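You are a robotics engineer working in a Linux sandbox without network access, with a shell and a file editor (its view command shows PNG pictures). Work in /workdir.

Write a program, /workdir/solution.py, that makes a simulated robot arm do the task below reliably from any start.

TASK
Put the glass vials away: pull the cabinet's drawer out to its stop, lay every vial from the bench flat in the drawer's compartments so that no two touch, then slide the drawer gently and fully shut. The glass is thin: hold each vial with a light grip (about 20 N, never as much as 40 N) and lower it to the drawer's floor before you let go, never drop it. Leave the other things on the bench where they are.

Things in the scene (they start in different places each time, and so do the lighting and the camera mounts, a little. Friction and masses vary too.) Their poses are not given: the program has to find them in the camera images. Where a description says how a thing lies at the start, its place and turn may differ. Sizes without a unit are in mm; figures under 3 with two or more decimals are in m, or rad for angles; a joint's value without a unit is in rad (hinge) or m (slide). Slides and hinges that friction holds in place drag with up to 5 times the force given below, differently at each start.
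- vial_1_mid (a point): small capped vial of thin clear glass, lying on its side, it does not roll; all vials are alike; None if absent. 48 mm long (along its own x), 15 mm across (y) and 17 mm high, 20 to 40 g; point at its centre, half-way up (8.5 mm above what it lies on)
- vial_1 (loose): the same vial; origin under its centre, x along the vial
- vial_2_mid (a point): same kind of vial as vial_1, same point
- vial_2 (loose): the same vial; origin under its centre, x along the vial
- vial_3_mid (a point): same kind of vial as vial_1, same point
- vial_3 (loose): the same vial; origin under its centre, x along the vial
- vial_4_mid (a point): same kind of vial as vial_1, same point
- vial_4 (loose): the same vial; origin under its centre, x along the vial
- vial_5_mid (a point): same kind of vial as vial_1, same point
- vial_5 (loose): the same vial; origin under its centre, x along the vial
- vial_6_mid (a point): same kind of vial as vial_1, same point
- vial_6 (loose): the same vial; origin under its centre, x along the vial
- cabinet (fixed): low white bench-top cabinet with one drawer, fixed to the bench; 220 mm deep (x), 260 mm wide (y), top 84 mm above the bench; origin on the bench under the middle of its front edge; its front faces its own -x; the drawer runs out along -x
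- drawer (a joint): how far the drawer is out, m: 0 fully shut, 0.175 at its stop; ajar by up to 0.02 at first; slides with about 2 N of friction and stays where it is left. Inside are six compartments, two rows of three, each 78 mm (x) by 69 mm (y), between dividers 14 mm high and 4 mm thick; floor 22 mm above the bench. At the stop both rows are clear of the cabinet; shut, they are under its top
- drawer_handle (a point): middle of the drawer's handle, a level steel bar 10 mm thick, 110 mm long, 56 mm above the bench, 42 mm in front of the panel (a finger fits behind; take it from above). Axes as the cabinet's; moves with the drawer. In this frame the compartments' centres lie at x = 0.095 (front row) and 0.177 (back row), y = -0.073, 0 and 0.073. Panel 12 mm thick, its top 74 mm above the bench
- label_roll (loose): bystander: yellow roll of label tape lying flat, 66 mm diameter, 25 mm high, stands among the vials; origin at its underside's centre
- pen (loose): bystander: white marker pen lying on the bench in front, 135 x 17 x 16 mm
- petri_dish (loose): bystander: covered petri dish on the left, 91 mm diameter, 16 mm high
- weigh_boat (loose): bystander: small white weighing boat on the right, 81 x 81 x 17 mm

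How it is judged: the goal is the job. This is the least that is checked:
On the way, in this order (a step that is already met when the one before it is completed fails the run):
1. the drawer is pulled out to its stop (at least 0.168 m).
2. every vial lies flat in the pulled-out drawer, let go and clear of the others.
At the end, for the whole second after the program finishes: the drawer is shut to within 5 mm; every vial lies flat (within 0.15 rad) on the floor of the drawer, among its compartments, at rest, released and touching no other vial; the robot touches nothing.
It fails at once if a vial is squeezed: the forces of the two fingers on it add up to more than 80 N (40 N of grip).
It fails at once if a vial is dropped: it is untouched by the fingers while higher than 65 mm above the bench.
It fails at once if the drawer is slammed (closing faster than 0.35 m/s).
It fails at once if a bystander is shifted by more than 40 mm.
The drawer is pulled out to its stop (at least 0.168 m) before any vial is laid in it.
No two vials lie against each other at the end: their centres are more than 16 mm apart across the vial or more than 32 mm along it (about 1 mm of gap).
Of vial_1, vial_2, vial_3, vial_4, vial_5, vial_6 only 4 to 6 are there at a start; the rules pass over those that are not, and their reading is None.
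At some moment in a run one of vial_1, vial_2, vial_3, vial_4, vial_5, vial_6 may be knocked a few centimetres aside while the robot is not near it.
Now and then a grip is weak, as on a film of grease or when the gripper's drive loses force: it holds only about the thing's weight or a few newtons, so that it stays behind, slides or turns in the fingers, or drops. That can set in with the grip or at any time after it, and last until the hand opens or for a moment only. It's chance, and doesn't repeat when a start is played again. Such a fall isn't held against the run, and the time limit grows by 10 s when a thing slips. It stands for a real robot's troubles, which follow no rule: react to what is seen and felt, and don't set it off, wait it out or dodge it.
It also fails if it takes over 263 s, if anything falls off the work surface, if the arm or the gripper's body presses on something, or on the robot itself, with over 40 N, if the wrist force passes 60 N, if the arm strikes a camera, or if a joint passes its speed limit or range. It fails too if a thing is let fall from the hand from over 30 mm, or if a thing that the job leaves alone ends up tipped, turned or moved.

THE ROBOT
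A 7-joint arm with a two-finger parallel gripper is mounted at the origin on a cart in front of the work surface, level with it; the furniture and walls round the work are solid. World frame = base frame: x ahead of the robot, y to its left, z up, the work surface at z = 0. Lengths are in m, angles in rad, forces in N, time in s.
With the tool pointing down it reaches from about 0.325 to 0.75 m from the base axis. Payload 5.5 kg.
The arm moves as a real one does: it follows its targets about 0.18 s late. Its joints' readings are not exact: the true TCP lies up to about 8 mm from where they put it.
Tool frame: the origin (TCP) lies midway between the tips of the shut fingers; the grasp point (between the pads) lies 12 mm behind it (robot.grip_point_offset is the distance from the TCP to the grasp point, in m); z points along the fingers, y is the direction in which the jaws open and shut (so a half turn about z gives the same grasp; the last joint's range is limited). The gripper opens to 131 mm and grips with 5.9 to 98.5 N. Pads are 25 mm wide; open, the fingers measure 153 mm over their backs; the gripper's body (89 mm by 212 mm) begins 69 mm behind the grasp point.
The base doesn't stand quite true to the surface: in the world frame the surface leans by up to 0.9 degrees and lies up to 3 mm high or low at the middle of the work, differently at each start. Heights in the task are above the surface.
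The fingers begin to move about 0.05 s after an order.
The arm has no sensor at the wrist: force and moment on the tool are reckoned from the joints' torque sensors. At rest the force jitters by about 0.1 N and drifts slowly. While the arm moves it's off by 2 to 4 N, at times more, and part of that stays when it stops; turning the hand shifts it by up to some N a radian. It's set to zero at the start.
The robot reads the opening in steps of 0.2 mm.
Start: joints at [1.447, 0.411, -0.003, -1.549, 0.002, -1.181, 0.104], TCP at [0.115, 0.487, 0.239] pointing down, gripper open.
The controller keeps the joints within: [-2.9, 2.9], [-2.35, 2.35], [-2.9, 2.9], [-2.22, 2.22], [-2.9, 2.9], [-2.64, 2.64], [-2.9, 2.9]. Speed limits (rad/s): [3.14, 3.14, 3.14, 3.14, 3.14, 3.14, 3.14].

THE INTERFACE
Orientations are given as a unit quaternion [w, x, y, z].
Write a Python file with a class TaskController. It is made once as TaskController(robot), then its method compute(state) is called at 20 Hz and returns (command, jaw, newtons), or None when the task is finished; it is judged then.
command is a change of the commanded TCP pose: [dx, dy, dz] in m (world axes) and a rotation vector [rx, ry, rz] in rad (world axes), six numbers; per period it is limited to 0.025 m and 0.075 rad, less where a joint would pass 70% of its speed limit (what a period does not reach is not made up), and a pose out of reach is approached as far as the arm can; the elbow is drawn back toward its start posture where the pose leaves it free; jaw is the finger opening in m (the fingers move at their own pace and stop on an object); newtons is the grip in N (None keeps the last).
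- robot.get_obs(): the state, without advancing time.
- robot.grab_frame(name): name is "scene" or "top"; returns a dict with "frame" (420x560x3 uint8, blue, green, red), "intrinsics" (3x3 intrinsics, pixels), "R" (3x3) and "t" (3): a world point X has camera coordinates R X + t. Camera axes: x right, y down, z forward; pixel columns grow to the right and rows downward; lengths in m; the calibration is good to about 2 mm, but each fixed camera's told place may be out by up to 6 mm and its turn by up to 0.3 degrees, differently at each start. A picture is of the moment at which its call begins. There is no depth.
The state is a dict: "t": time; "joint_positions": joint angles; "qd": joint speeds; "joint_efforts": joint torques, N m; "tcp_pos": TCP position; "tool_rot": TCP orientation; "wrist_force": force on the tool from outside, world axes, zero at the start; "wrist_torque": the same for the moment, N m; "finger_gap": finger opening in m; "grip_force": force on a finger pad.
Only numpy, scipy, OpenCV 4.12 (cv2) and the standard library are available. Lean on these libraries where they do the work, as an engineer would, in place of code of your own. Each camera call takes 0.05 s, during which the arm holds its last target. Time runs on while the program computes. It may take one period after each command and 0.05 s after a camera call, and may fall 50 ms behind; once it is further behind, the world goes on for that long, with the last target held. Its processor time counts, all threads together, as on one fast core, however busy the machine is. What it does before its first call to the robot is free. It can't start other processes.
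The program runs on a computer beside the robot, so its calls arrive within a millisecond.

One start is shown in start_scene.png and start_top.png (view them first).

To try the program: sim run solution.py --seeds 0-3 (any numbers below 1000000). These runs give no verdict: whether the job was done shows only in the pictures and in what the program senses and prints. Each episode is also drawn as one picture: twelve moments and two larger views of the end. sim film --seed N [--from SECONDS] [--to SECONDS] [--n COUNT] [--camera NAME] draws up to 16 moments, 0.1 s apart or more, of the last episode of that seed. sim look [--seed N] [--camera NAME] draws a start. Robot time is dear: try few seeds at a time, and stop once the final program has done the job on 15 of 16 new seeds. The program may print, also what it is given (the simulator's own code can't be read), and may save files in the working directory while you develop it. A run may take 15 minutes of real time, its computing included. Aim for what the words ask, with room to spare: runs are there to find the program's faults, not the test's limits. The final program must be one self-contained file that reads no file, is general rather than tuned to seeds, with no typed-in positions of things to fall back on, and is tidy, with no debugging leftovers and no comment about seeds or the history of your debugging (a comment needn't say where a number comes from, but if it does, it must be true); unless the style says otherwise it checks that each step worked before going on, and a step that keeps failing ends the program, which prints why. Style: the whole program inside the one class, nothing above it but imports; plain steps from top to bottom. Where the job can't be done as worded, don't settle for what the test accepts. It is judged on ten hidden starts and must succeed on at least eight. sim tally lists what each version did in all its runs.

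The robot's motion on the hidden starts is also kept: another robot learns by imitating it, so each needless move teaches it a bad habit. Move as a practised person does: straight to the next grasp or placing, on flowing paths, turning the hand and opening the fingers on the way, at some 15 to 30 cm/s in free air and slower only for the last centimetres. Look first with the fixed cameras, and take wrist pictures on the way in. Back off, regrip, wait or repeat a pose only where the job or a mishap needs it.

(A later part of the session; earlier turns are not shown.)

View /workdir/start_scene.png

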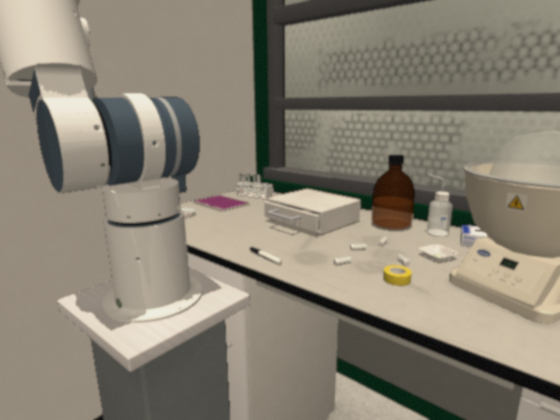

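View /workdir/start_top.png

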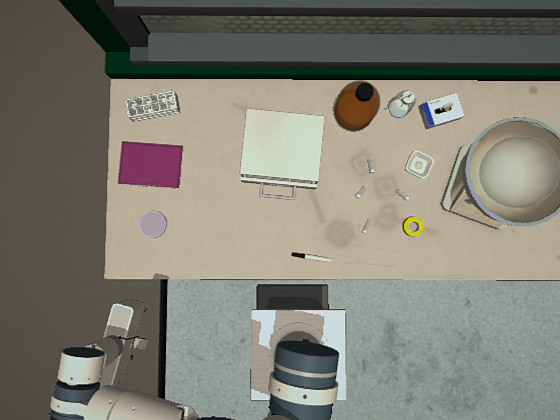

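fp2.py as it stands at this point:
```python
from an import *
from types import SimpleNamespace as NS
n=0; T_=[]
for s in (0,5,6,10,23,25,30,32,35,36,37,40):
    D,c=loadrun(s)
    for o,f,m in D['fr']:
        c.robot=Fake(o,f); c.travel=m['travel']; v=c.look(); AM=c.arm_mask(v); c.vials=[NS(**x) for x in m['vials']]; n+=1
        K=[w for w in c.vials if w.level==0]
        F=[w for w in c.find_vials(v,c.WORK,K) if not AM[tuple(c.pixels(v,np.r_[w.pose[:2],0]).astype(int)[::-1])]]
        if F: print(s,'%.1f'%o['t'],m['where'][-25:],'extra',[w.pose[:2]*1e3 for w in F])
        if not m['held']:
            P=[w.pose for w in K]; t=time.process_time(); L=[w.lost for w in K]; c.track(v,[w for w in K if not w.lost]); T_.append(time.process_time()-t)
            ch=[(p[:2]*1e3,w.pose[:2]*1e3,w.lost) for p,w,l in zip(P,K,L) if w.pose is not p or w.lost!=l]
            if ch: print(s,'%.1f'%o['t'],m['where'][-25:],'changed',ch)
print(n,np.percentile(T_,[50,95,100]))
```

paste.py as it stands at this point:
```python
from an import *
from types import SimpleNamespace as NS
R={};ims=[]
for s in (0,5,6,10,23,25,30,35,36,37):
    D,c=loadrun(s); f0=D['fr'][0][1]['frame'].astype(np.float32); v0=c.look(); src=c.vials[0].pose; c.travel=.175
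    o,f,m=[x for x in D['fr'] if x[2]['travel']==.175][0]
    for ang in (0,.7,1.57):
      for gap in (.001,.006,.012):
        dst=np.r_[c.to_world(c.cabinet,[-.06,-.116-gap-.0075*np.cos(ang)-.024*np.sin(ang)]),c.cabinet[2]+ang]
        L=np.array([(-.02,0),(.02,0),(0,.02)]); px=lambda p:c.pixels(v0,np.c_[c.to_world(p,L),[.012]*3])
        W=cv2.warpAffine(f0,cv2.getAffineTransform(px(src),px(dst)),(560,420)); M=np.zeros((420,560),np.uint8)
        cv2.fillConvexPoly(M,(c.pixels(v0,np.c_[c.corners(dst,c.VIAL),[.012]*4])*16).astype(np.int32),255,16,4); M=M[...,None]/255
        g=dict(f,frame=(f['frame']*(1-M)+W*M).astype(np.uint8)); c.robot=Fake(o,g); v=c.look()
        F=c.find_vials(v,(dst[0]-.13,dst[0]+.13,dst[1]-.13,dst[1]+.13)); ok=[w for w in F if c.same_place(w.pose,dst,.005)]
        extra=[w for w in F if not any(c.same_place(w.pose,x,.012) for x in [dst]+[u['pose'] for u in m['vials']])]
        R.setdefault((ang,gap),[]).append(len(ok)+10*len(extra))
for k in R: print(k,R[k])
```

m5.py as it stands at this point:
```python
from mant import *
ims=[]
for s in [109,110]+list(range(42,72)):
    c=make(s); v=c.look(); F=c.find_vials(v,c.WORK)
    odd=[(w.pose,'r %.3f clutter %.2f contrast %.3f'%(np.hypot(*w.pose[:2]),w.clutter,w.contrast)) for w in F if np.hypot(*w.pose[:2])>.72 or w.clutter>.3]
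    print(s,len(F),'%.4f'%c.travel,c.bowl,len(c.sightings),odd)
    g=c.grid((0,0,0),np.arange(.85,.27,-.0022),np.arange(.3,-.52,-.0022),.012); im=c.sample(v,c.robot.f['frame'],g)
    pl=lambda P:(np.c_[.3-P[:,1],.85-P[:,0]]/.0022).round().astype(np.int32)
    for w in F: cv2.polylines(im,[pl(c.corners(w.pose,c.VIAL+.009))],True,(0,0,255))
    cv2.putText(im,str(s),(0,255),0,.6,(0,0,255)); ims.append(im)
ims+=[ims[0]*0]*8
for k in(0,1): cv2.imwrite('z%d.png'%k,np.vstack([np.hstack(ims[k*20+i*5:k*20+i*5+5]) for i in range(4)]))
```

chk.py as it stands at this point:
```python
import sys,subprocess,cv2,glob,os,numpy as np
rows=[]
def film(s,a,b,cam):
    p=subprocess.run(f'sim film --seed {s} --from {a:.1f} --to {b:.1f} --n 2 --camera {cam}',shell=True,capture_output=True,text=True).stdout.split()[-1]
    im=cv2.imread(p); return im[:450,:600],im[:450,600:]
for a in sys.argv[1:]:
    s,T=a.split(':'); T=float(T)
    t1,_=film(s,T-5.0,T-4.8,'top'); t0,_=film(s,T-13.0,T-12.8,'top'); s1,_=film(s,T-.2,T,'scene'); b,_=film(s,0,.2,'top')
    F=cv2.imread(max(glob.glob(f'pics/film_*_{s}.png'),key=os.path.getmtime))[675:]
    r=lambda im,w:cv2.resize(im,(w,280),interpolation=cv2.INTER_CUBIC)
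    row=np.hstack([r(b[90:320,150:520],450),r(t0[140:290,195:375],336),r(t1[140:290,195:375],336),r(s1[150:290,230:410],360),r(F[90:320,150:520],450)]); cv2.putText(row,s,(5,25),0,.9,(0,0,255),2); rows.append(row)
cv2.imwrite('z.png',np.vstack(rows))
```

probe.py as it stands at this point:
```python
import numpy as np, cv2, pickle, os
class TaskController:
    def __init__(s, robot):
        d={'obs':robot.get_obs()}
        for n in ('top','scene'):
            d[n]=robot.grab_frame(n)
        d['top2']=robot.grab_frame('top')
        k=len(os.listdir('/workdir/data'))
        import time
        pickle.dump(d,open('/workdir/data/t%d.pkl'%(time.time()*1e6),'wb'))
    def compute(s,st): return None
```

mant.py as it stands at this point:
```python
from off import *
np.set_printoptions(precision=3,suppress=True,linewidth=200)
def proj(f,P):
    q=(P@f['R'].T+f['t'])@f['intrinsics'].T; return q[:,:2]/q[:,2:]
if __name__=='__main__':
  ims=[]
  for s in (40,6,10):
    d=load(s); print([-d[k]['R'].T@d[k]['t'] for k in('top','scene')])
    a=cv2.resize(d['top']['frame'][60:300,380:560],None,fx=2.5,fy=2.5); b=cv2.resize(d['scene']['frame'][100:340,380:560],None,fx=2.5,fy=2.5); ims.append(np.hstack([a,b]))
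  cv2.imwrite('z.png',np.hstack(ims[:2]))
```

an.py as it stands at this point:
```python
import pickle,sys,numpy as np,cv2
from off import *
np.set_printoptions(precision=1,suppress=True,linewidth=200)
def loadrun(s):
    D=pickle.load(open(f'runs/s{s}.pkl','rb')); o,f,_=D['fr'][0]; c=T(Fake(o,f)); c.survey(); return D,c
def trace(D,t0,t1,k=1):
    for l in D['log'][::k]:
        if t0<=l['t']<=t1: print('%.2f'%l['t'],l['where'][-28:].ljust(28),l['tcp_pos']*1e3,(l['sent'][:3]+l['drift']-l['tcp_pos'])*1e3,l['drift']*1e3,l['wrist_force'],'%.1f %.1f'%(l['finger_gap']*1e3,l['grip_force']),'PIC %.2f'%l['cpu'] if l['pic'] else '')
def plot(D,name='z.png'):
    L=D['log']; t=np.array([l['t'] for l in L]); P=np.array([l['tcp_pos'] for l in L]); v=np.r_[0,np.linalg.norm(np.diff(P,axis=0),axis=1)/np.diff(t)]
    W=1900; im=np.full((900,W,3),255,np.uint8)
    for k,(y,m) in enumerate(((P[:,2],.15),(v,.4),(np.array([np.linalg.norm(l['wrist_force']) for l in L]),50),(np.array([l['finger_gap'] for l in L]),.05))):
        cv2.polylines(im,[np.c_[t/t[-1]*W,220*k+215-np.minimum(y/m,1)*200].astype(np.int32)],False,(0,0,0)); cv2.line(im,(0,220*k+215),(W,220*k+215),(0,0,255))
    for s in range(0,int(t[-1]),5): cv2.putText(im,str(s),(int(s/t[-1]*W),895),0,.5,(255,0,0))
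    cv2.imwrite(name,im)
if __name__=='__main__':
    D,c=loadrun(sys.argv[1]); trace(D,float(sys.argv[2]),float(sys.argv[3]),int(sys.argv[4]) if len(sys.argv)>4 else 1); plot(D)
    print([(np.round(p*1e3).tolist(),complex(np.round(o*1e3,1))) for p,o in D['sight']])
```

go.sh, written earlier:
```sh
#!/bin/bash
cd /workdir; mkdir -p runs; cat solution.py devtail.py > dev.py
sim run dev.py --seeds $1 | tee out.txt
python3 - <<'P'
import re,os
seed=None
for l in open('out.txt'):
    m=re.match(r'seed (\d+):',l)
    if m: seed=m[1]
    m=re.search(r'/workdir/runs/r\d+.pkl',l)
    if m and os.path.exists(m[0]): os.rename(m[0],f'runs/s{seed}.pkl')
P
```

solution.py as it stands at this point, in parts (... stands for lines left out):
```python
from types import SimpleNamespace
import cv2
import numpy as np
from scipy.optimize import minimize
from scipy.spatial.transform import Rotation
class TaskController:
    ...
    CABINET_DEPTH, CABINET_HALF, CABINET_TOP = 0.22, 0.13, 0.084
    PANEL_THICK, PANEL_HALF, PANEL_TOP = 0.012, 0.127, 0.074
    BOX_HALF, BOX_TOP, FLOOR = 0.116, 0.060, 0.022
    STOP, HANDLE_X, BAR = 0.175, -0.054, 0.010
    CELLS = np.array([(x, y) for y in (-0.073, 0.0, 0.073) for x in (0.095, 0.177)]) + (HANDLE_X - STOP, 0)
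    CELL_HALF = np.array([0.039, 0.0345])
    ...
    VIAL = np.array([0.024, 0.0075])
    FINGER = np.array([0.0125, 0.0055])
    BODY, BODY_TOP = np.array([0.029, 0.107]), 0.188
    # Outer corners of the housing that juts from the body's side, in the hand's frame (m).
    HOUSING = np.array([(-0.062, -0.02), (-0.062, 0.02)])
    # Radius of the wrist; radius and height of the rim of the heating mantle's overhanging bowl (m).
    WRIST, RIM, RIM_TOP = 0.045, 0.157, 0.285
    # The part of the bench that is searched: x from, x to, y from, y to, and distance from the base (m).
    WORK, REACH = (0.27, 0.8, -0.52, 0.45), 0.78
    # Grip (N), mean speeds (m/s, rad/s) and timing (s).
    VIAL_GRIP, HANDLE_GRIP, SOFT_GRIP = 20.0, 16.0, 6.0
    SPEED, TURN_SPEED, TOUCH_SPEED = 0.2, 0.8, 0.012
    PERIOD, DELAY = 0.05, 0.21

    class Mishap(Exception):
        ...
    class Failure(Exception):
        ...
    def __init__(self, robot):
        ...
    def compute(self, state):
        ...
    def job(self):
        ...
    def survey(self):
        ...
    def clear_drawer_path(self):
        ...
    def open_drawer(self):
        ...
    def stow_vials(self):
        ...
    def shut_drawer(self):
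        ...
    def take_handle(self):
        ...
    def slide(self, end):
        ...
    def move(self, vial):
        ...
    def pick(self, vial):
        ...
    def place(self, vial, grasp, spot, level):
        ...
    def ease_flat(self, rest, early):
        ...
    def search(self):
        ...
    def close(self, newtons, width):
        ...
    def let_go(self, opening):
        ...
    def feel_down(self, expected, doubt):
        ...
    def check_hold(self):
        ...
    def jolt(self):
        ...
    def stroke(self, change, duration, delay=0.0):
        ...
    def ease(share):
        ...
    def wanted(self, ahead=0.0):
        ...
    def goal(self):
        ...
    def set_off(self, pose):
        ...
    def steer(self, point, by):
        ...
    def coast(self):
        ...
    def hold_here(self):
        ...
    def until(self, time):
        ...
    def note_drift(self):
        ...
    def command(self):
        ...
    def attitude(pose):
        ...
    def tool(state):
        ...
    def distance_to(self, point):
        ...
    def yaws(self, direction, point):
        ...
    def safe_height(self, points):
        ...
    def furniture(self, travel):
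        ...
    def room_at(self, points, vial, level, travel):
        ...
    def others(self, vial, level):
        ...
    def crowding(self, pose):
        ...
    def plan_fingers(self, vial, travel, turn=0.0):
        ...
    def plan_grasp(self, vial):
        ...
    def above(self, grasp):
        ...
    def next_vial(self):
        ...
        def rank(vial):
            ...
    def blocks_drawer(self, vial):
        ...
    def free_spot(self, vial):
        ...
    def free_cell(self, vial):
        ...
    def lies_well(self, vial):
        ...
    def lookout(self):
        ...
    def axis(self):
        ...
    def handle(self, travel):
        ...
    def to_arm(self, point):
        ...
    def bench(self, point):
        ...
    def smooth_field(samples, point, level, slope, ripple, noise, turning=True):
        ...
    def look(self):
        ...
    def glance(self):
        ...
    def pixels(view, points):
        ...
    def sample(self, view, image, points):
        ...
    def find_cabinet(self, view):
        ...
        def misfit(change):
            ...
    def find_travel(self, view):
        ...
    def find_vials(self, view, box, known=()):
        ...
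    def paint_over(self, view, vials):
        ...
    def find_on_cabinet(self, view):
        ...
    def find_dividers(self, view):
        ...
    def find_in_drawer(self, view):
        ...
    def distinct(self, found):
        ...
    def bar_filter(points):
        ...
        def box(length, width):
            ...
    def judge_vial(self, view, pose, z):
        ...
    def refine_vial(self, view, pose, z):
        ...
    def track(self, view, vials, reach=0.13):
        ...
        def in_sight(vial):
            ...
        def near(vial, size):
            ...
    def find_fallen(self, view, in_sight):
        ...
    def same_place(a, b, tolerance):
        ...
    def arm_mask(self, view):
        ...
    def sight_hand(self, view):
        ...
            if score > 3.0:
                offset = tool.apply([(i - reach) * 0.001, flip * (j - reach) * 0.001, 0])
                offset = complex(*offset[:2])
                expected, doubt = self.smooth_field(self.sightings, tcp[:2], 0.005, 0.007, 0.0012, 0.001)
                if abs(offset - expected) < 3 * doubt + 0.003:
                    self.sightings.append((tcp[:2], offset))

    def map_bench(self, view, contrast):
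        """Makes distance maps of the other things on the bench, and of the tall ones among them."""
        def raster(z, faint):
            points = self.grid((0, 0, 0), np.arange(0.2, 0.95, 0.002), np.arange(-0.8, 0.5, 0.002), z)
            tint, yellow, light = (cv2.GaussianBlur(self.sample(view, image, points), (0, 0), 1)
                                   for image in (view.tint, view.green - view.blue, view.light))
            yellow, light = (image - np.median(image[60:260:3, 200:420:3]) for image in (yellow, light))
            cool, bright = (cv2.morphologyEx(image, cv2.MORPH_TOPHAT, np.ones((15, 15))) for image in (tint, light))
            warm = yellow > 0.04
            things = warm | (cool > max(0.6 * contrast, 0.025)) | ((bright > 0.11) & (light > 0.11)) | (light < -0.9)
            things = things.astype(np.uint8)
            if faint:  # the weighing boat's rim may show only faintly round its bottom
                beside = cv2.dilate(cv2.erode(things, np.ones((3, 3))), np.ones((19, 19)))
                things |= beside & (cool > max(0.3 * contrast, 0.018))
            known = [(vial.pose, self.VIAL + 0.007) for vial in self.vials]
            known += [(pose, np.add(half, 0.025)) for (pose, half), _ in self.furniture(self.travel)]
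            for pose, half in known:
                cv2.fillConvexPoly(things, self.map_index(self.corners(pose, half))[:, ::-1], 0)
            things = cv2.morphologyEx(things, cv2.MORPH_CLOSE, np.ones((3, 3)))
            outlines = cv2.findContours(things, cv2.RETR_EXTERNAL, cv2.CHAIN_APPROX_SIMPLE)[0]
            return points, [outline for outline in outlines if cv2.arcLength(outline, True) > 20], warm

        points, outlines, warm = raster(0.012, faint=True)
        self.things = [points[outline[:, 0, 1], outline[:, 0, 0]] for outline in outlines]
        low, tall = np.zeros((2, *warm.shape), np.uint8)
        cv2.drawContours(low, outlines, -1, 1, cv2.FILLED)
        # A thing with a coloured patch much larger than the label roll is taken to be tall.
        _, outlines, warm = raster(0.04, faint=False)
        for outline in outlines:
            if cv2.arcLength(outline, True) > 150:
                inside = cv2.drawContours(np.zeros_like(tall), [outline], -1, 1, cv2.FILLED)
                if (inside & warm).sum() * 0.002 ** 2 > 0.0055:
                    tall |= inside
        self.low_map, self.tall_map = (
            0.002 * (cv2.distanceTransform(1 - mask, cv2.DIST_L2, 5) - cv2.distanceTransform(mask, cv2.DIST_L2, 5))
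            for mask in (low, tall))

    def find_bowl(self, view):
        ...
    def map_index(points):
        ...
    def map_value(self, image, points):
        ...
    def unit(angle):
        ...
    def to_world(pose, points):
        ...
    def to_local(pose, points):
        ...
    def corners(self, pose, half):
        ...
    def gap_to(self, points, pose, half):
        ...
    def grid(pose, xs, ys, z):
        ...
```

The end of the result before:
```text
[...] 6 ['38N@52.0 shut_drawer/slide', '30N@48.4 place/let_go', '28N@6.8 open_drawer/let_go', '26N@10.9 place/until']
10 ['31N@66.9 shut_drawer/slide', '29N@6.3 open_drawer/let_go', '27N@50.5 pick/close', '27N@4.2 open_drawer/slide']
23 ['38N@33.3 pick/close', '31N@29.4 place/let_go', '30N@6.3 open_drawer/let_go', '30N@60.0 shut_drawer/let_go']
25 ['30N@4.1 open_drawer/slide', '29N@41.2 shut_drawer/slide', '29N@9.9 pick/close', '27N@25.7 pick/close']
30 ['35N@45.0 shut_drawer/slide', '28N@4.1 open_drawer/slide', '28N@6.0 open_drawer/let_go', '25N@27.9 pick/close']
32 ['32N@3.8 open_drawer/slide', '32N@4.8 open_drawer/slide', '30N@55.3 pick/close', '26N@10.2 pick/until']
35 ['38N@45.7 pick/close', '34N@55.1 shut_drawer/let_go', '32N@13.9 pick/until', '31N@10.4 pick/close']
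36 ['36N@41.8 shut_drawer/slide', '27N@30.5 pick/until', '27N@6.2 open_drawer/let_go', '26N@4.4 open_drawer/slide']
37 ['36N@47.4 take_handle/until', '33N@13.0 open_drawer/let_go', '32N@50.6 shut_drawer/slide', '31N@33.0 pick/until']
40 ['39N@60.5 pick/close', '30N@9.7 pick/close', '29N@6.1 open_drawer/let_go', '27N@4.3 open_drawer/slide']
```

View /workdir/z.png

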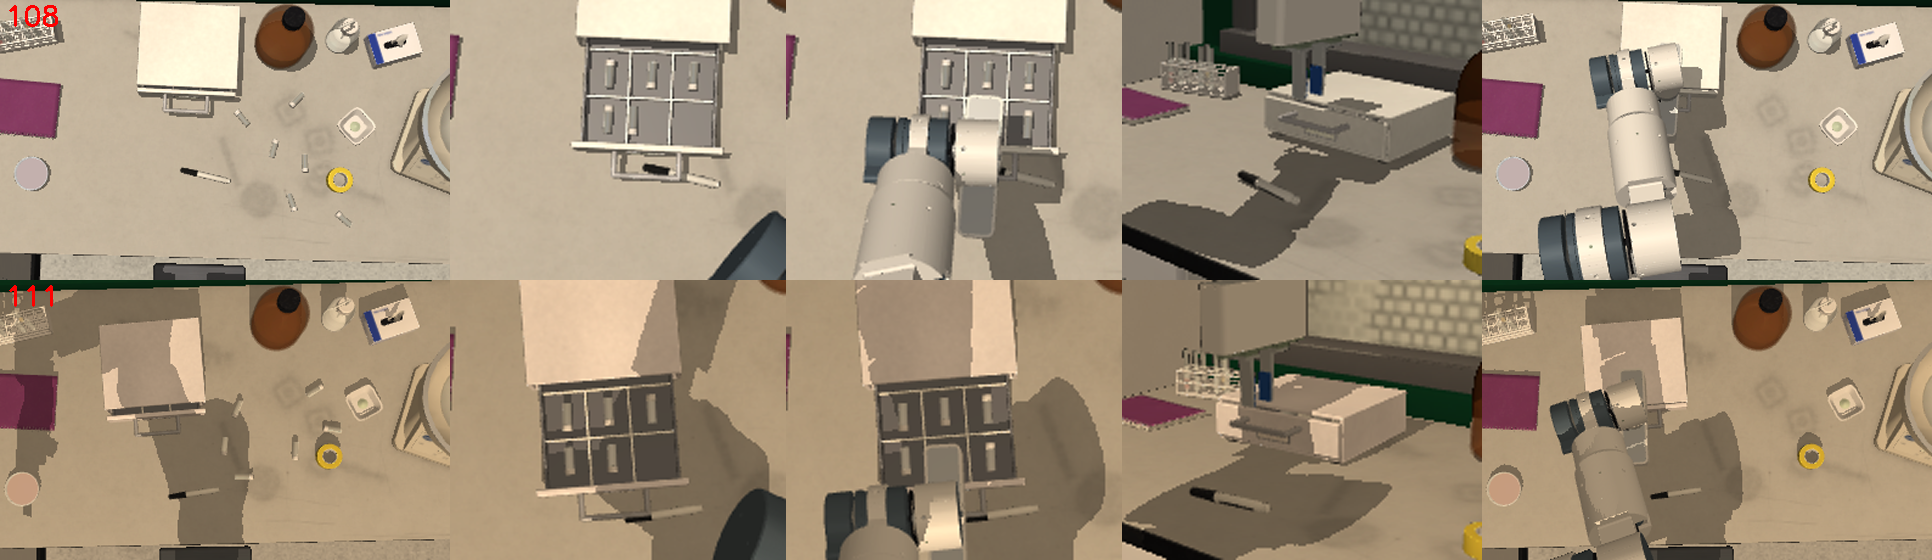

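```bash
cd /workdir && export OMP_NUM_THREADS=1; python3 fp2.py
```

```text
6 7.8 tow_vials/move/pick/until extra [array([499.5, 410.2])]
6 13.5 tow_vials/move/pick/until extra [array([499.5, 410.2])]
6 38.5 ow_vials/move/place/until extra [array([499.5, 410.2])]
10 16.8 tow_vials/move/pick/until extra [array([ 463.6, -181.5])]
10 16.8 tow_vials/move/pick/until changed [(array([ 420., -175.]), array([ 463.5, -180.6]), False)]
10 17.5 tow_vials/move/pick/until extra [array([ 463.6, -181.5])]
10 17.5 tow_vials/move/pick/until changed [(array([ 420., -175.]), array([ 464., -182.]), False)]
10 28.0 ow_vials/move/place/until extra [array([ 463.6, -181.5])]
23 35.5 ow_vials/move/place/until extra [array([ 281.9, -413.5])]
40 7.8 tow_vials/move/pick/until changed [(array([ 390., -193.]), array([ 390., -193.]), True)]
40 22.4 ls/move/place/place/until extra [array([ 501., -481.])]
356 [0.1 0.1 0.2]
```

```bash
cd /workdir && export OMP_NUM_THREADS=1; sed -i 's/(0.27, 0.8, -0.52, 0.45), 0.78/(0.27, 0.8, -0.52, 0.3), 0.78/' solution.py; python3 fp2.py | wc -l; python3 paste2.py 2>/dev/null | cut -c1-14; python3 paste.py | tr -d '\n'; python3 m5.py | awk '{printf "%s:%s ",$1,$2}'; python3 off.py | awk '{printf "%s:%s ",$1,$2}'; echo; sed -n 1,125p solution.py; grep -n "def track" -A34 solution.py; grep -n "def map_bench" -A40 solution.py
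```

```text
9
vial 68 68 00/
thing 33 33 00
(0, 0.001) [1, 1, 1, 1, 1, 1, 1, 1, 1, 1](0, 0.006) [1, 1, 1, 1, 1, 1, 1, 1, 1, 1](0, 0.012) [1, 1, 1, 1, 1, 1, 1, 1, 1, 1](0.7, 0.001) [1, 1, 1, 1, 1, 1, 1, 1, 1, 1](0.7, 0.006) [1, 1, 1, 1, 1, 1, 1, 1, 1, 1](0.7, 0.012) [1, 1, 1, 1, 1, 1, 1, 1, 1, 1](1.57, 0.001) [1, 1, 1, 1, 1, 1, 1, 1, 1, 1](1.57, 0.006) [1, 1, 1, 1, 1, 1, 1, 1, 1, 1](1.57, 0.012) [1, 1, 1, 1, 1, 1, 1, 1, 1, 1]109:5 110:5 42:6 43:5 44:4 45:5 46:6 47:6 48:4 49:5 50:5 51:5 52:4 53:5 54:6 55:6 56:5 57:5 58:6 59:4 60:4 61:5 62:4 63:6 64:6 65:5 66:6 67:5 68:5 69:4 70:6 71:5 0:6 1:6 2:5 3:4 4:5 5:5 6:4 7:6 8:6 9:4 10:6 11:5 12:5 13:4 14:5 15:4 16:6 17:5 18:6 19:6 20:5 21:5 22:5 23:6 24:5 25:4 26:5 27:4 28:5 29:4 30:4 31:5 32:6 33:5 34:5 35:6 36:4 37:5 38:6 39:4 40:6 41:6 (2.1579560416315308e-05-0.00023620490046497554j):0.0038416287416692383 
from types import SimpleNamespace

import cv2
import numpy as np
from scipy.optimize import minimize
from scipy.spatial.transform import Rotation


class TaskController:
    """Opens the drawer, lays each vial in a compartment of its own, and shuts the drawer.

    Things are located in the top camera's coordinates. Sightings of the gripper's body tell how
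    those differ from the arm's coordinates, and light touches tell the height of the bench.
    Each step is a generator that yields once per control period.
    """

    # Cabinet and drawer, in the cabinet's frame (m).
    CABINET_DEPTH, CABINET_HALF, CABINET_TOP = 0.22, 0.13, 0.084
    PANEL_THICK, PANEL_HALF, PANEL_TOP = 0.012, 0.127, 0.074
    BOX_HALF, BOX_TOP, FLOOR = 0.116, 0.060, 0.022
    STOP, HANDLE_X, BAR = 0.175, -0.054, 0.010
    CELLS = np.array([(x, y) for y in (-0.073, 0.0, 0.073) for x in (0.095, 0.177)]) + (HANDLE_X - STOP, 0)
    CELL_HALF = np.array([0.039, 0.0345])
    # Half length and half width of a vial, a finger's section and the gripper's body (m).
    VIAL = np.array([0.024, 0.0075])
    FINGER = np.array([0.0125, 0.0055])
    BODY, BODY_TOP = np.array([0.029, 0.107]), 0.188
    # Outer corners of the housing that juts from the body's side, in the hand's frame (m).
    HOUSING = np.array([(-0.062, -0.02), (-0.062, 0.02)])
    # Radius of the wrist; radius and height of the rim of the heating mantle's overhanging bowl (m).
    WRIST, RIM, RIM_TOP = 0.045, 0.157, 0.285
    # The part of the bench that is searched: x from, x to, y from, y to, and distance from the base (m).
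    WORK, REACH = (0.27, 0.8, -0.52, 0.3), 0.78
    # Grip (N), mean speeds (m/s, rad/s) and timing (s).
    VIAL_GRIP, HANDLE_GRIP, SOFT_GRIP = 20.0, 16.0, 6.0
    SPEED, TURN_SPEED, TOUCH_SPEED = 0.2, 0.8, 0.012
    PERIOD, DELAY = 0.05, 0.21

    class Mishap(Exception):
        """A step went wrong in a way that is worth another try."""

    class Failure(Exception):
        """The job cannot go on."""

    def __init__(self, robot):
        self.robot = robot
        self.state = robot.get_obs()
        tool_x = self.tool(self.state).apply([1, 0, 0])
        # A hand pose is x, y, z, yaw, and the lean about the tool's x axis.
        self.base = np.r_[self.state["tcp_pos"], np.arctan2(tool_x[1], tool_x[0]), 0.0]
        self.sent = self.base.copy()
        self.strokes, self.history, self.forces = [], [], []
        self.clock, self.drift, self.drift_count = 0.0, np.zeros(3), 0
        self.jaw, self.newtons = self.state["finger_gap"], self.VIAL_GRIP
        self.held, self.unloaded = None, np.zeros(3)
        self.sightings, self.touches = [], []
        self.cabinet, self.drawer, self.travel, self.stop_error = None, None, 0.0, 0.0
        self.vials, self.barred, self.fallen, self.things = [], [], [], []
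        self.low_map, self.tall_map, self.bowl = None, None, None
        near = np.arange(-12, 13) * 0.003
        self.bars = [self.bar_filter(self.grid((0, 0, -k * np.pi / 12), near, near, 0)) for k in range(12)]
        self.steps = self.job()

    def compute(self, state):
        self.clock += self.PERIOD
        self.state = state
        self.forces = self.forces[-9:] + [np.array(state["wrist_force"])]
        try:
            next(self.steps)
        except StopIteration:
            return None
        except self.Failure as why:
            print(f"Stopped: {why}")
            return None
        return self.command(), self.jaw, self.newtons

    # ------------------------------------------------------------------ the job

    def job(self):
        self.survey()
        yield
        for _ in range(3):
            yield from self.clear_drawer_path()
            yield from self.open_drawer()
            yield from self.stow_vials()
            yield from self.shut_drawer()
            if all(vial.stowed for vial in self.vials):
                print(f"Done: {len(self.vials)} vials are in the shut drawer.")
                return
            print("A vial is out of sight or reach; looking under where the drawer was.")
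        raise self.Failure("a vial stays out of reach of the fingers")

    def survey(self):
        """Finds the cabinet, the vials and the other things while the arm is out of the way."""
        for _ in range(3):
            view = self.look()
            self.cabinet = self.drawer = self.find_cabinet(view)
            if self.cabinet is None:
                continue
            self.travel = self.find_travel(view)
            found = self.find_vials(view, self.WORK)
            if len(found) >= 4:
                break
        else:
            raise self.Failure("the cabinet and at least four vials were not found")
        self.vials = [SimpleNamespace(pose=v.pose, level=0.0, stowed=False, lost=False, tries=0) for v in found[:6]]
        self.map_bench(view, np.median([v.contrast for v in found[:6]]))
        self.bowl = self.find_bowl(view)
        self.sight_hand(view)

    def clear_drawer_path(self):
        """Moves aside any vial that the pulled-out drawer would hit or put out of reach."""
        while True:
            yield from self.search()
            if any(vial.lost for vial in self.vials):
                raise self.Failure("a vial is nowhere to be seen")
            vial = next((v for v in self.vials if self.blocks_drawer(v)), None)
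            if vial is None:
                return
            yield from self.move(vial)

    def open_drawer(self):
        yield from self.take_handle()
        expected = self.handle(self.STOP) @ self.axis
        stop = yield from self.slide(expected)
881:    def track(self, view, vials, reach=0.13):
882-        """Brings `vials` up to date: in place or hidden by the arm, found within `reach`, or lost."""
883-        hidden = self.arm_mask(view)
884-
885-        def in_sight(vial):
886-            column, row = self.pixels(view, np.r_[vial.pose[:2], vial.level]).astype(int)
887-            return not hidden[np.clip(row, 0, hidden.shape[0] - 1), np.clip(column, 0, hidden.shape[1] - 1)]
888-
889-        def near(vial, size):
890-            (x, y), (x0, x1, y0, y1) = vial.pose[:2], self.WORK
891-            x, y = np.clip(x, x0, x1), np.clip(y, y0, y1)
892-            box = max(x - size, x0), min(x + size, x1), max(y - size, y0), min(y + size, y1)
893-            return self.find_vials(view, box, [v for v in self.vials if v is not vial and v.level == 0.0])
894-
895-        # The edge of the arm's shadow can pass for a fallen vial, but hardly in two pictures running.
896-        fallen = self.find_fallen(view, in_sight) if any(vial.lost for vial in vials) else []
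897-        sure = [a for a in fallen if any(self.same_place(a.pose, b.pose, 0.008) for b in self.fallen)]
898-        self.fallen = fallen
899-        knocked = [vial for vial in vials if vial.level == 0.0 and not vial.lost and in_sight(vial)
900-                   and not any(self.same_place(other.pose, vial.pose, 0.005) for other in near(vial, 0.045))]
901-        # A vial may show only once another that was knocked against it has been found.
902-        for vial in knocked * min(len(knocked), 2) + [vial for vial in vials if vial.lost]:
903-            found = near(vial, reach) + (sure if vial.lost else [])
904-            found = [other for other in found if in_sight(other)
905-                     and np.linalg.norm(other.pose[:2] - vial.pose[:2]) < reach
906-                     and not any(self.same_place(other.pose, v.pose, 0.012) for v in self.others(vial, other.level))]
907-            vial.lost = not found
908-            if found:
909-                nearest = min(found, key=lambda other: np.linalg.norm(other.pose[:2] - vial.pose[:2]))
910-                vial.pose, vial.level = nearest.pose, nearest.level
911-                vial.stowed = self.lies_well(vial)
912-
913-    def find_fallen(self, view, in_sight):
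914-        """The vials seen on the cabinet or in the drawer, but for those already stowed."""
915-        inside = self.find_in_drawer(view) if self.travel == self.STOP else []
970:    def map_bench(self, view, contrast):
971-        """Makes distance maps of the other things on the bench, and of the tall ones among them."""
972-        def raster(z, faint):
973-            points = self.grid((0, 0, 0), np.arange(0.2, 0.95, 0.002), np.arange(-0.8, 0.5, 0.002), z)
974-            tint, yellow, light = (cv2.GaussianBlur(self.sample(view, image, points), (0, 0), 1)
975-                                   for image in (view.tint, view.green - view.blue, view.light))
976-            yellow, light = (image - np.median(image[60:260:3, 200:420:3]) for image in (yellow, light))
977-            cool, bright = (cv2.morphologyEx(image, cv2.MORPH_TOPHAT, np.ones((15, 15))) for image in (tint, light))
978-            warm = yellow > 0.04
979-            things = warm | (cool > max(0.6 * contrast, 0.025)) | ((bright > 0.11) & (light > 0.11)) | (light < -0.9)
980-            things = things.astype(np.uint8)
981-            if faint:  # the weighing boat's rim may show only faintly round its bottom
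982-                beside = cv2.dilate(cv2.erode(things, np.ones((3, 3))), np.ones((19, 19)))
983-                things |= beside & (cool > max(0.3 * contrast, 0.018))
984-            known = [(vial.pose, self.VIAL + 0.007) for vial in self.vials]
985-            known += [(pose, np.add(half, 0.025)) for (pose, half), _ in self.furniture(self.travel)]
986-            for pose, half in known:
987-                cv2.fillConvexPoly(things, self.map_index(self.corners(pose, half))[:, ::-1], 0)
988-            things = cv2.morphologyEx(things, cv2.MORPH_CLOSE, np.ones((3, 3)))
989-            outlines = cv2.findContours(things, cv2.RETR_EXTERNAL, cv2.CHAIN_APPROX_SIMPLE)[0]
990-            return points, [outline for outline in outlines if cv2.arcLength(outline, True) > 20], warm
991-
992-        points, outlines, warm = raster(0.012, faint=True)
993-        self.things = [points[outline[:, 0, 1], outline[:, 0, 0]] for outline in outlines]
994-        low, tall = np.zeros((2, *warm.shape), np.uint8)
995-        cv2.drawContours(low, outlines, -1, 1, cv2.FILLED)
996-        # A thing with a coloured patch much larger than the label roll is taken to be tall.
997-        _, outlines, warm = raster(0.04, faint=False)
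998-        for outline in outlines:
999-            if cv2.arcLength(outline, True) > 150:
1000-                inside = cv2.drawContours(np.zeros_like(tall), [outline], -1, 1, cv2.FILLED)
1001-                if (inside & warm).sum() * 0.002 ** 2 > 0.0055:
1002-                    tall |= inside
1003-        self.low_map, self.tall_map = (
1004-            0.002 * (cv2.distanceTransform(1 - mask, cv2.DIST_L2, 5) - cv2.distanceTransform(mask, cv2.DIST_L2, 5))
1005-            for mask in (low, tall))
1006-
1007-    def find_bowl(self, view):
1008-        """The centre of the heating mantle's rim, a pale blue ring; None if there is none."""
1009-        points = self.grid((0, 0, 0), np.arange(0.2, 0.95, 0.004), np.arange(-0.9, 0.7, 0.004), self.RIM_TOP)
1010-        image = cv2.morphologyEx(self.sample(view, view.tint, points), cv2.MORPH_TOPHAT, np.ones((7, 7)))
```

```bash
cd /workdir && cat > val.sh <<'P'
#!/bin/bash
sim run solution.py --seeds $1 | grep -v drawn | tee val_$1.txt
python3 chk.py $(sed -nE 's/^seed ([0-9]+):.*\(([0-9.]+) s,.*/\1:\2/p' val_$1.txt)
P
chmod +x val.sh; md5sum solution.py; ./val.sh 112-115
```

View /workdir/z.png

```text
17f384c258e4ccaa6f5491f8614ae598  solution.py
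seed 112: ran (54.95 s, 0.1 s of it while the program computed)
  peaks (forces smoothed over 0.04 s; joint_speed as a share of its limit): {'wrist_N': 30.32, 'joint_speed': 0.51}
  printed:
    Done: 5 vials are in the shut drawer.
seed 113: ran (51.28 s, 0.08 s of it while the program computed)
  peaks (forces smoothed over 0.04 s; joint_speed as a share of its limit): {'wrist_N': 33.06, 'joint_speed': 0.43}
  printed:
    The vial touched early; easing it flat.
    Done: 4 vials are in the shut drawer.
seed 114: ran (44.64 s, 0.14 s of it while the program computed)
  peaks (forces smoothed over 0.04 s; joint_speed as a share of its limit): {'wrist_N': 32.04, 'joint_speed': 0.45}
  printed:
    The vial slipped from the fingers.
    Stopped: the hand does not fit where a vial lies
seed 115: ran (64.47 s, 0.12 s of it while the program computed)
  peaks (forces smoothed over 0.04 s; joint_speed as a share of its limit): {'wrist_N': 58.36, 'joint_speed': 0.51}
  printed:
    Done: 6 vials are in the shut drawer.
4 run
```

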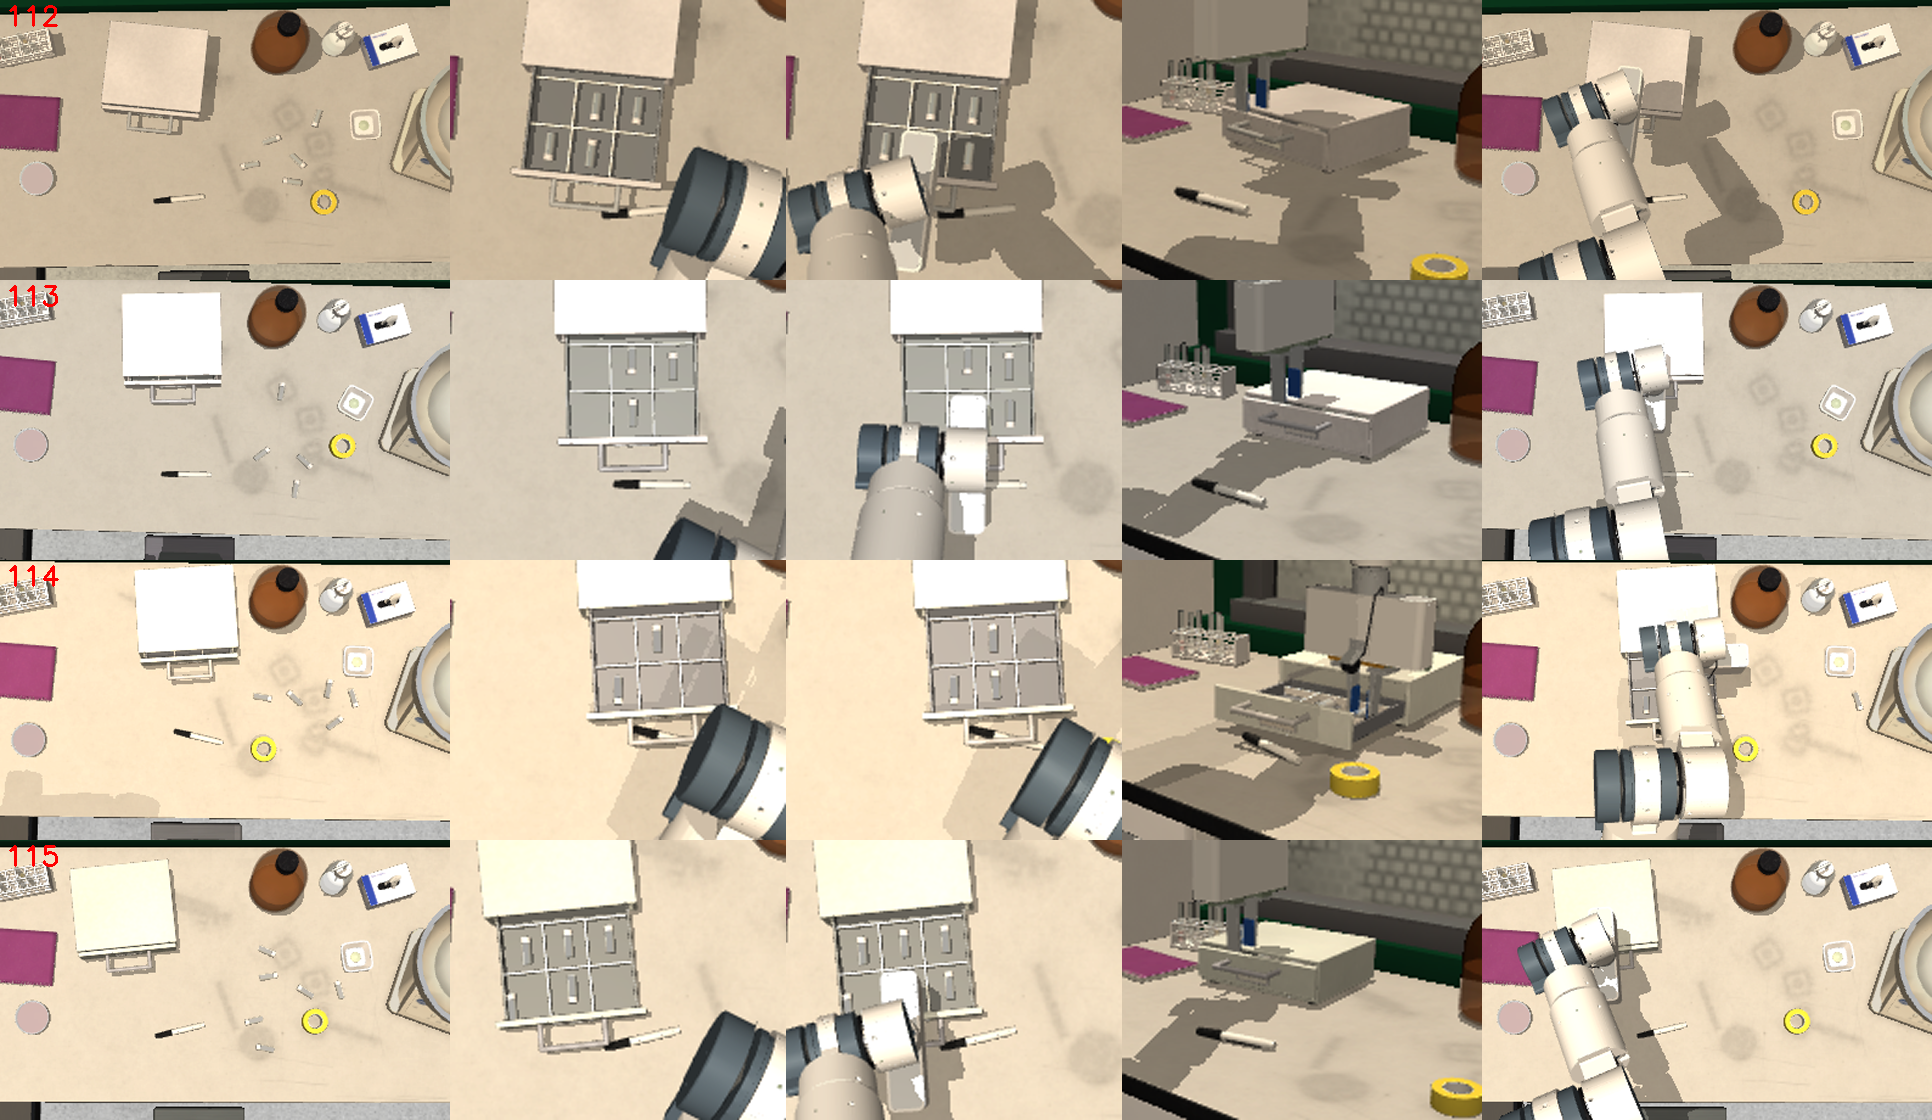

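```bash
cd /workdir && export OMP_NUM_THREADS=1; sim run probe.py --seeds 114 >/dev/null; mv data/t*.pkl data/s114.pkl; cat > m7.py <<'P'
from mant import *
for s in list(range(72))+[109,110,114]:
    c=make(s); c.travel=.175
    for v in c.vials:
        d=np.linalg.norm(v.pose[:2]-c.bowl)
        try: g=c.plan_grasp(v); cr=c.crowding(np.array(c.above(g))*[0,0,1,1,1,1][:len(c.base)]+np.pad(g.point,(0,len(c.base)-2))); r='turn %.1f lean %.2f pitch %.2f crowd %.0f'%(g.turn,g.lean,getattr(g,'pitch',0),1e3*cr)
        except c.Failure: r='FAIL'; cr=1
        if d<.25 or cr>.001 or g.turn or getattr(g,'pitch',0): print(s,v.pose,'d %.3f'%d,r)
P
python3 m7.py; ./go.sh 115; python3 - <<'P'
from an import *
D=pickle.load(open('runs/s115.pkl','rb')); L=D['log']; F=np.array([np.linalg.norm(l['wrist_force']) for l in L]); t=L[F.argmax()]['t']; trace(D,t-1.2,t+.5)
P
```

```text
4 [ 0.55  -0.394  1.541] d 0.235 turn 0.0 lean 0.00 pitch 0.00 crowd 0
5 [ 0.525 -0.391  0.524] d 0.242 turn 1.6 lean 0.00 pitch 0.00 crowd 0
6 [ 0.675 -0.236  1.773] d 0.409 turn 1.6 lean 0.00 pitch 0.00 crowd 0
10 [ 0.693 -0.142  1.249] d 0.494 turn 1.6 lean 0.00 pitch 0.00 crowd 0
12 [ 0.514 -0.024  2.85 ] d 0.604 turn 1.6 lean 0.00 pitch 0.00 crowd 0
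14 [ 0.696 -0.121  0.755] d 0.515 turn 1.6 lean 0.00 pitch 0.00 crowd 0
17 [ 0.485 -0.033  2.416] d 0.602 turn 1.6 lean 0.00 pitch 0.00 crowd 0
23 [ 0.546 -0.41   1.803] d 0.228 turn 0.0 lean 0.00 pitch 0.00 crowd 0
27 [ 0.713 -0.08   1.219] d 0.570 turn 1.6 lean 0.00 pitch 0.00 crowd 0
30 [ 0.57  -0.397  2.356] d 0.235 turn 0.0 lean -0.15 pitch 0.00 crowd 2
40 [ 0.474 -0.427  2.558] d 0.229 turn 0.0 lean 0.00 pitch 0.00 crowd 0
45 [ 0.536 -0.402  1.953] d 0.241 turn 0.0 lean 0.00 pitch 0.00 crowd 0
46 [ 0.527 -0.413  2.236] d 0.227 turn 0.0 lean 0.00 pitch 0.00 crowd 0
56 [ 0.475 -0.44   0.665] d 0.226 turn 1.6 lean 0.00 pitch 0.00 crowd 0
57 [ 0.578 -0.433  2.88 ] d 0.195 FAIL
63 [ 0.674 -0.116  0.845] d 0.532 turn 1.6 lean 0.00 pitch 0.00 crowd 0
65 [ 0.465 -0.413  2.94 ] d 0.245 turn 0.0 lean -0.15 pitch 0.00 crowd 0
114 [ 0.566 -0.411  0.292] d 0.221 turn 1.6 lean 0.00 pitch 0.00 crowd 0
seed 115: ran (64.53 s, 0.13 s of it while the program computed)
  peaks (forces smoothed over 0.04 s; joint_speed as a share of its limit): {'wrist_N': 58.77, 'joint_speed': 0.51}
  printed:
    52.53 force /workdir/runs/r1799230358950.pkl stow_vials/move/pick/close
    52.58 force /workdir/runs/r1799230358950.pkl stow_vials/move/pick/close
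    52.63 force /workdir/runs/r1799230358950.pkl stow_vials/move/place/until
    63.23 Done: 6 vials are in the shut drawer.
    63.23 /workdir/runs/r1799230358950.pkl stop_error 2.6 touch [-0.4, -2.8, 0.1, -2.7, -1.0, -2.2, -0.6, -2.3, 0.1, -2.4, 0.3, -1.7] sight 12
seed 115 drawn, picture: /workdir/pics/film_112_115.png
1 run
51.48 ow_vials/move/pick/feel_down [ 557.1 -355.8   18.4] [-1.1  0.1 -6.7] [1.5 4.1 5.7] [1.3 2.8 1.2] 37.0 0.0 
51.53 ow_vials/move/pick/feel_down [ 556.9 -355.9   16.9] [-0.9  0.1 -6.6] [1.5 4.1 5.7] [1.5 2.6 1.4] 37.0 0.0 
51.58 ow_vials/move/pick/feel_down [ 556.7 -355.9   15.4] [-0.7  0.2 -6.4] [1.5 4.1 5.7] [1.7 2.5 0.7] 37.0 0.0 
51.63 ow_vials/move/pick/feel_down [ 556.4 -356.1   13.9] [-0.5  0.4 -6.3] [1.5 4.1 5.7] [2.4 3.  0.6] 37.0 0.0 
51.68 ow_vials/move/pick/feel_down [ 556.3 -356.2   12.4] [-0.3  0.5 -6. ] [1.5 4.1 5.7] [1.8 2.5 1.3] 37.0 0.0 
51.73 ow_vials/move/pick/feel_down [ 556.1 -356.3   11. ] [-0.2  0.6 -5.5] [1.5 4.1 5.7] [1.7 1.5 1. ] 37.0 0.0 
51.78 ow_vials/move/pick/feel_down [ 556.  -356.4    9.6] [-0.1  0.7 -4.9] [1.5 4.1 5.7] [1.4 2.4 1.7] 37.0 0.0 
51.83 ow_vials/move/pick/feel_down [ 555.9 -356.5    8.2] [ 0.1  0.7 -4.2] [1.5 4.1 5.7] [2.  2.6 1.9] 37.0 0.0 
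51.88 ow_vials/move/pick/feel_down [ 555.8 -356.5    7. ] [ 0.2  0.8 -3.6] [1.5 4.1 5.7] [2.  2.7 2. ] 37.0 0.0 
51.93 ow_vials/move/pick/feel_down [ 555.7 -356.6    5.9] [ 0.3  0.8 -3.2] [1.5 4.1 5.7] [2.2 2.8 2.5] 37.0 0.0 
51.98 ow_vials/move/pick/feel_down [ 555.6 -356.7    5.1] [ 0.3  0.9 -2.9] [1.5 4.1 5.7] [2.9 2.6 2.4] 37.0 0.0 
52.03 ow_vials/move/pick/feel_down [ 555.6 -356.7    4.3] [ 0.3  0.9 -2.8] [1.5 4.  5.7] [2.8 2.2 2.7] 37.0 0.0 
52.08 ow_vials/move/pick/feel_down [ 555.9 -356.4    3.7] [ 0.1  0.7 -2.7] [1.5 4.  5.7] [2.3 2.2 2.2] 37.0 0.0 
52.13 ow_vials/move/pick/feel_down [ 556.1 -356.2    3.1] [-0.1  0.4 -2.7] [1.5 4.  5.7] [2.7 2.1 2.2] 37.0 0.0 
52.18 ow_vials/move/pick/feel_down [ 556.2 -356.1    2.5] [-0.2  0.3 -2.7] [1.5 4.  5.7] [3.1 2.1 2.6] 37.0 0.0 
52.23 ow_vials/move/pick/feel_down [ 556.2 -356.     1.9] [-0.2  0.2 -2.7] [1.5 4.  5.7] [2.9 1.9 2.6] 37.0 0.0 
52.28 stow_vials/move/pick/until   [ 556.2 -356.     1.5] [-0.3  0.2  5.9] [1.5 4.  5.7] [ 2.7  3.8 12.3] 37.0 5.5 
52.33 stow_vials/move/pick/until   [ 556.3 -356.     1.4] [-0.3  0.2  5.6] [1.5 4.  5.7] [ 1.7  4.5 13.3] 37.0 5.2 
52.38 stow_vials/move/pick/close   [ 556.3 -356.     1.4] [-0.3  0.2  3.5] [1.5 4.  5.7] [ 1.3  4.6 12.7] 37.0 5.2 
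52.43 stow_vials/move/pick/close   [ 556.2 -356.     1.4] [-0.3  0.2  1.5] [1.5 4.  5.7] [ 1.8  4.7 14.9] 37.0 6.4 
52.48 stow_vials/move/pick/close   [ 555.6 -353.7    1.1] [ 0.3 -2.   1.8] [1.5 4.  5.7] [ 2.6 20.3 21.2] 32.0 10.2 
52.53 stow_vials/move/pick/close   [ 554.6 -349.4    0.8] [ 1.4 -6.3  2.2] [1.5 4.  5.7] [-2.6 36.1 35.2] 22.7 17.2 
52.58 stow_vials/move/pick/close   [ 553.7 -345.7    0.5] [  2.3 -10.1   2.5] [1.5 4.  5.7] [-8.4 41.4 41.4] 15.1 23.4 
52.63 stow_vials/move/place/until  [ 553.7 -345.7    0.5] [  2.3 -10.    4. ] [1.5 4.  5.7] [-6.4 42.  44. ] 15.1 22.0 
52.68 stow_vials/move/place/until  [ 553.7 -345.8    0.5] [ 2.3 -9.9  8.2] [1.5 4.  5.7] [-6.3 42.4 44.9] 15.1 22.6 
52.73 stow_vials/move/place/until  [ 553.7 -345.7    0.5] [  2.2 -10.   14.5] [1.5 4.  5.7] [-7.  39.3 41.5] 15.1 22.4 
52.78 stow_vials/move/place/until  [ 553.7 -345.8    0.5] [  2.3 -10.   22.4] [1.5 4.  5.7] [-5.8 42.1 42.8] 15.1 21.5 
52.83 stow_vials/move/place/until  [ 554.1 -347.     0.8] [ 1.8 -8.1 31. ] [1.5 4.  5.7] [-2.  20.5  8.7] 14.8 20.5 
52.88 stow_vials/move/place/until  [ 554.4 -352.2    2.7] [ 1.5 -1.1 38.5] [1.5 4.  5.7] [ 8.4  3.3 -2.9] 14.8 20.0 
52.93 stow_vials/move/place/until  [ 550.6 -354.5    7. ] [ 5.1  4.2 43.6] [1.5 4.  5.7] [ 1.8  0.  -3.4] 14.8 20.0 
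52.98 stow_vials/move/place/until  [ 550.9 -352.6   13.7] [ 4.6  6.3 45.7] [1.5 4.  5.7] [ 1.9  2.6 -3.7] 14.8 20.0 
53.03 stow_vials/move/place/until  [ 552.1 -352.    23.3] [ 3.2 10.9 43.7] [1.5 4.  5.7] [ 4.   3.7 -1.1] 14.8 20.0 
53.08 stow_vials/move/place/until  [ 552.  -354.3   34.8] [ 3.  19.3 38.1] [1.5 4.  5.7] [2.6 1.4 1.1] 14.8 20.0 
53.13 stow_vials/move/place/until  [ 551.9 -354.8   46. ] [ 2.8 26.8 30.6] [1.5 4.  5.7] [ 2.2 -0.3 -0. ] 14.8 20.0 
53.18 stow_vials/move/place/until  [ 553.8 -351.2   56.1] [ 0.5 31.2 21.5] [1.5 4.  5.7] [1.6 0.4 0.8] 14.8 20.0
```

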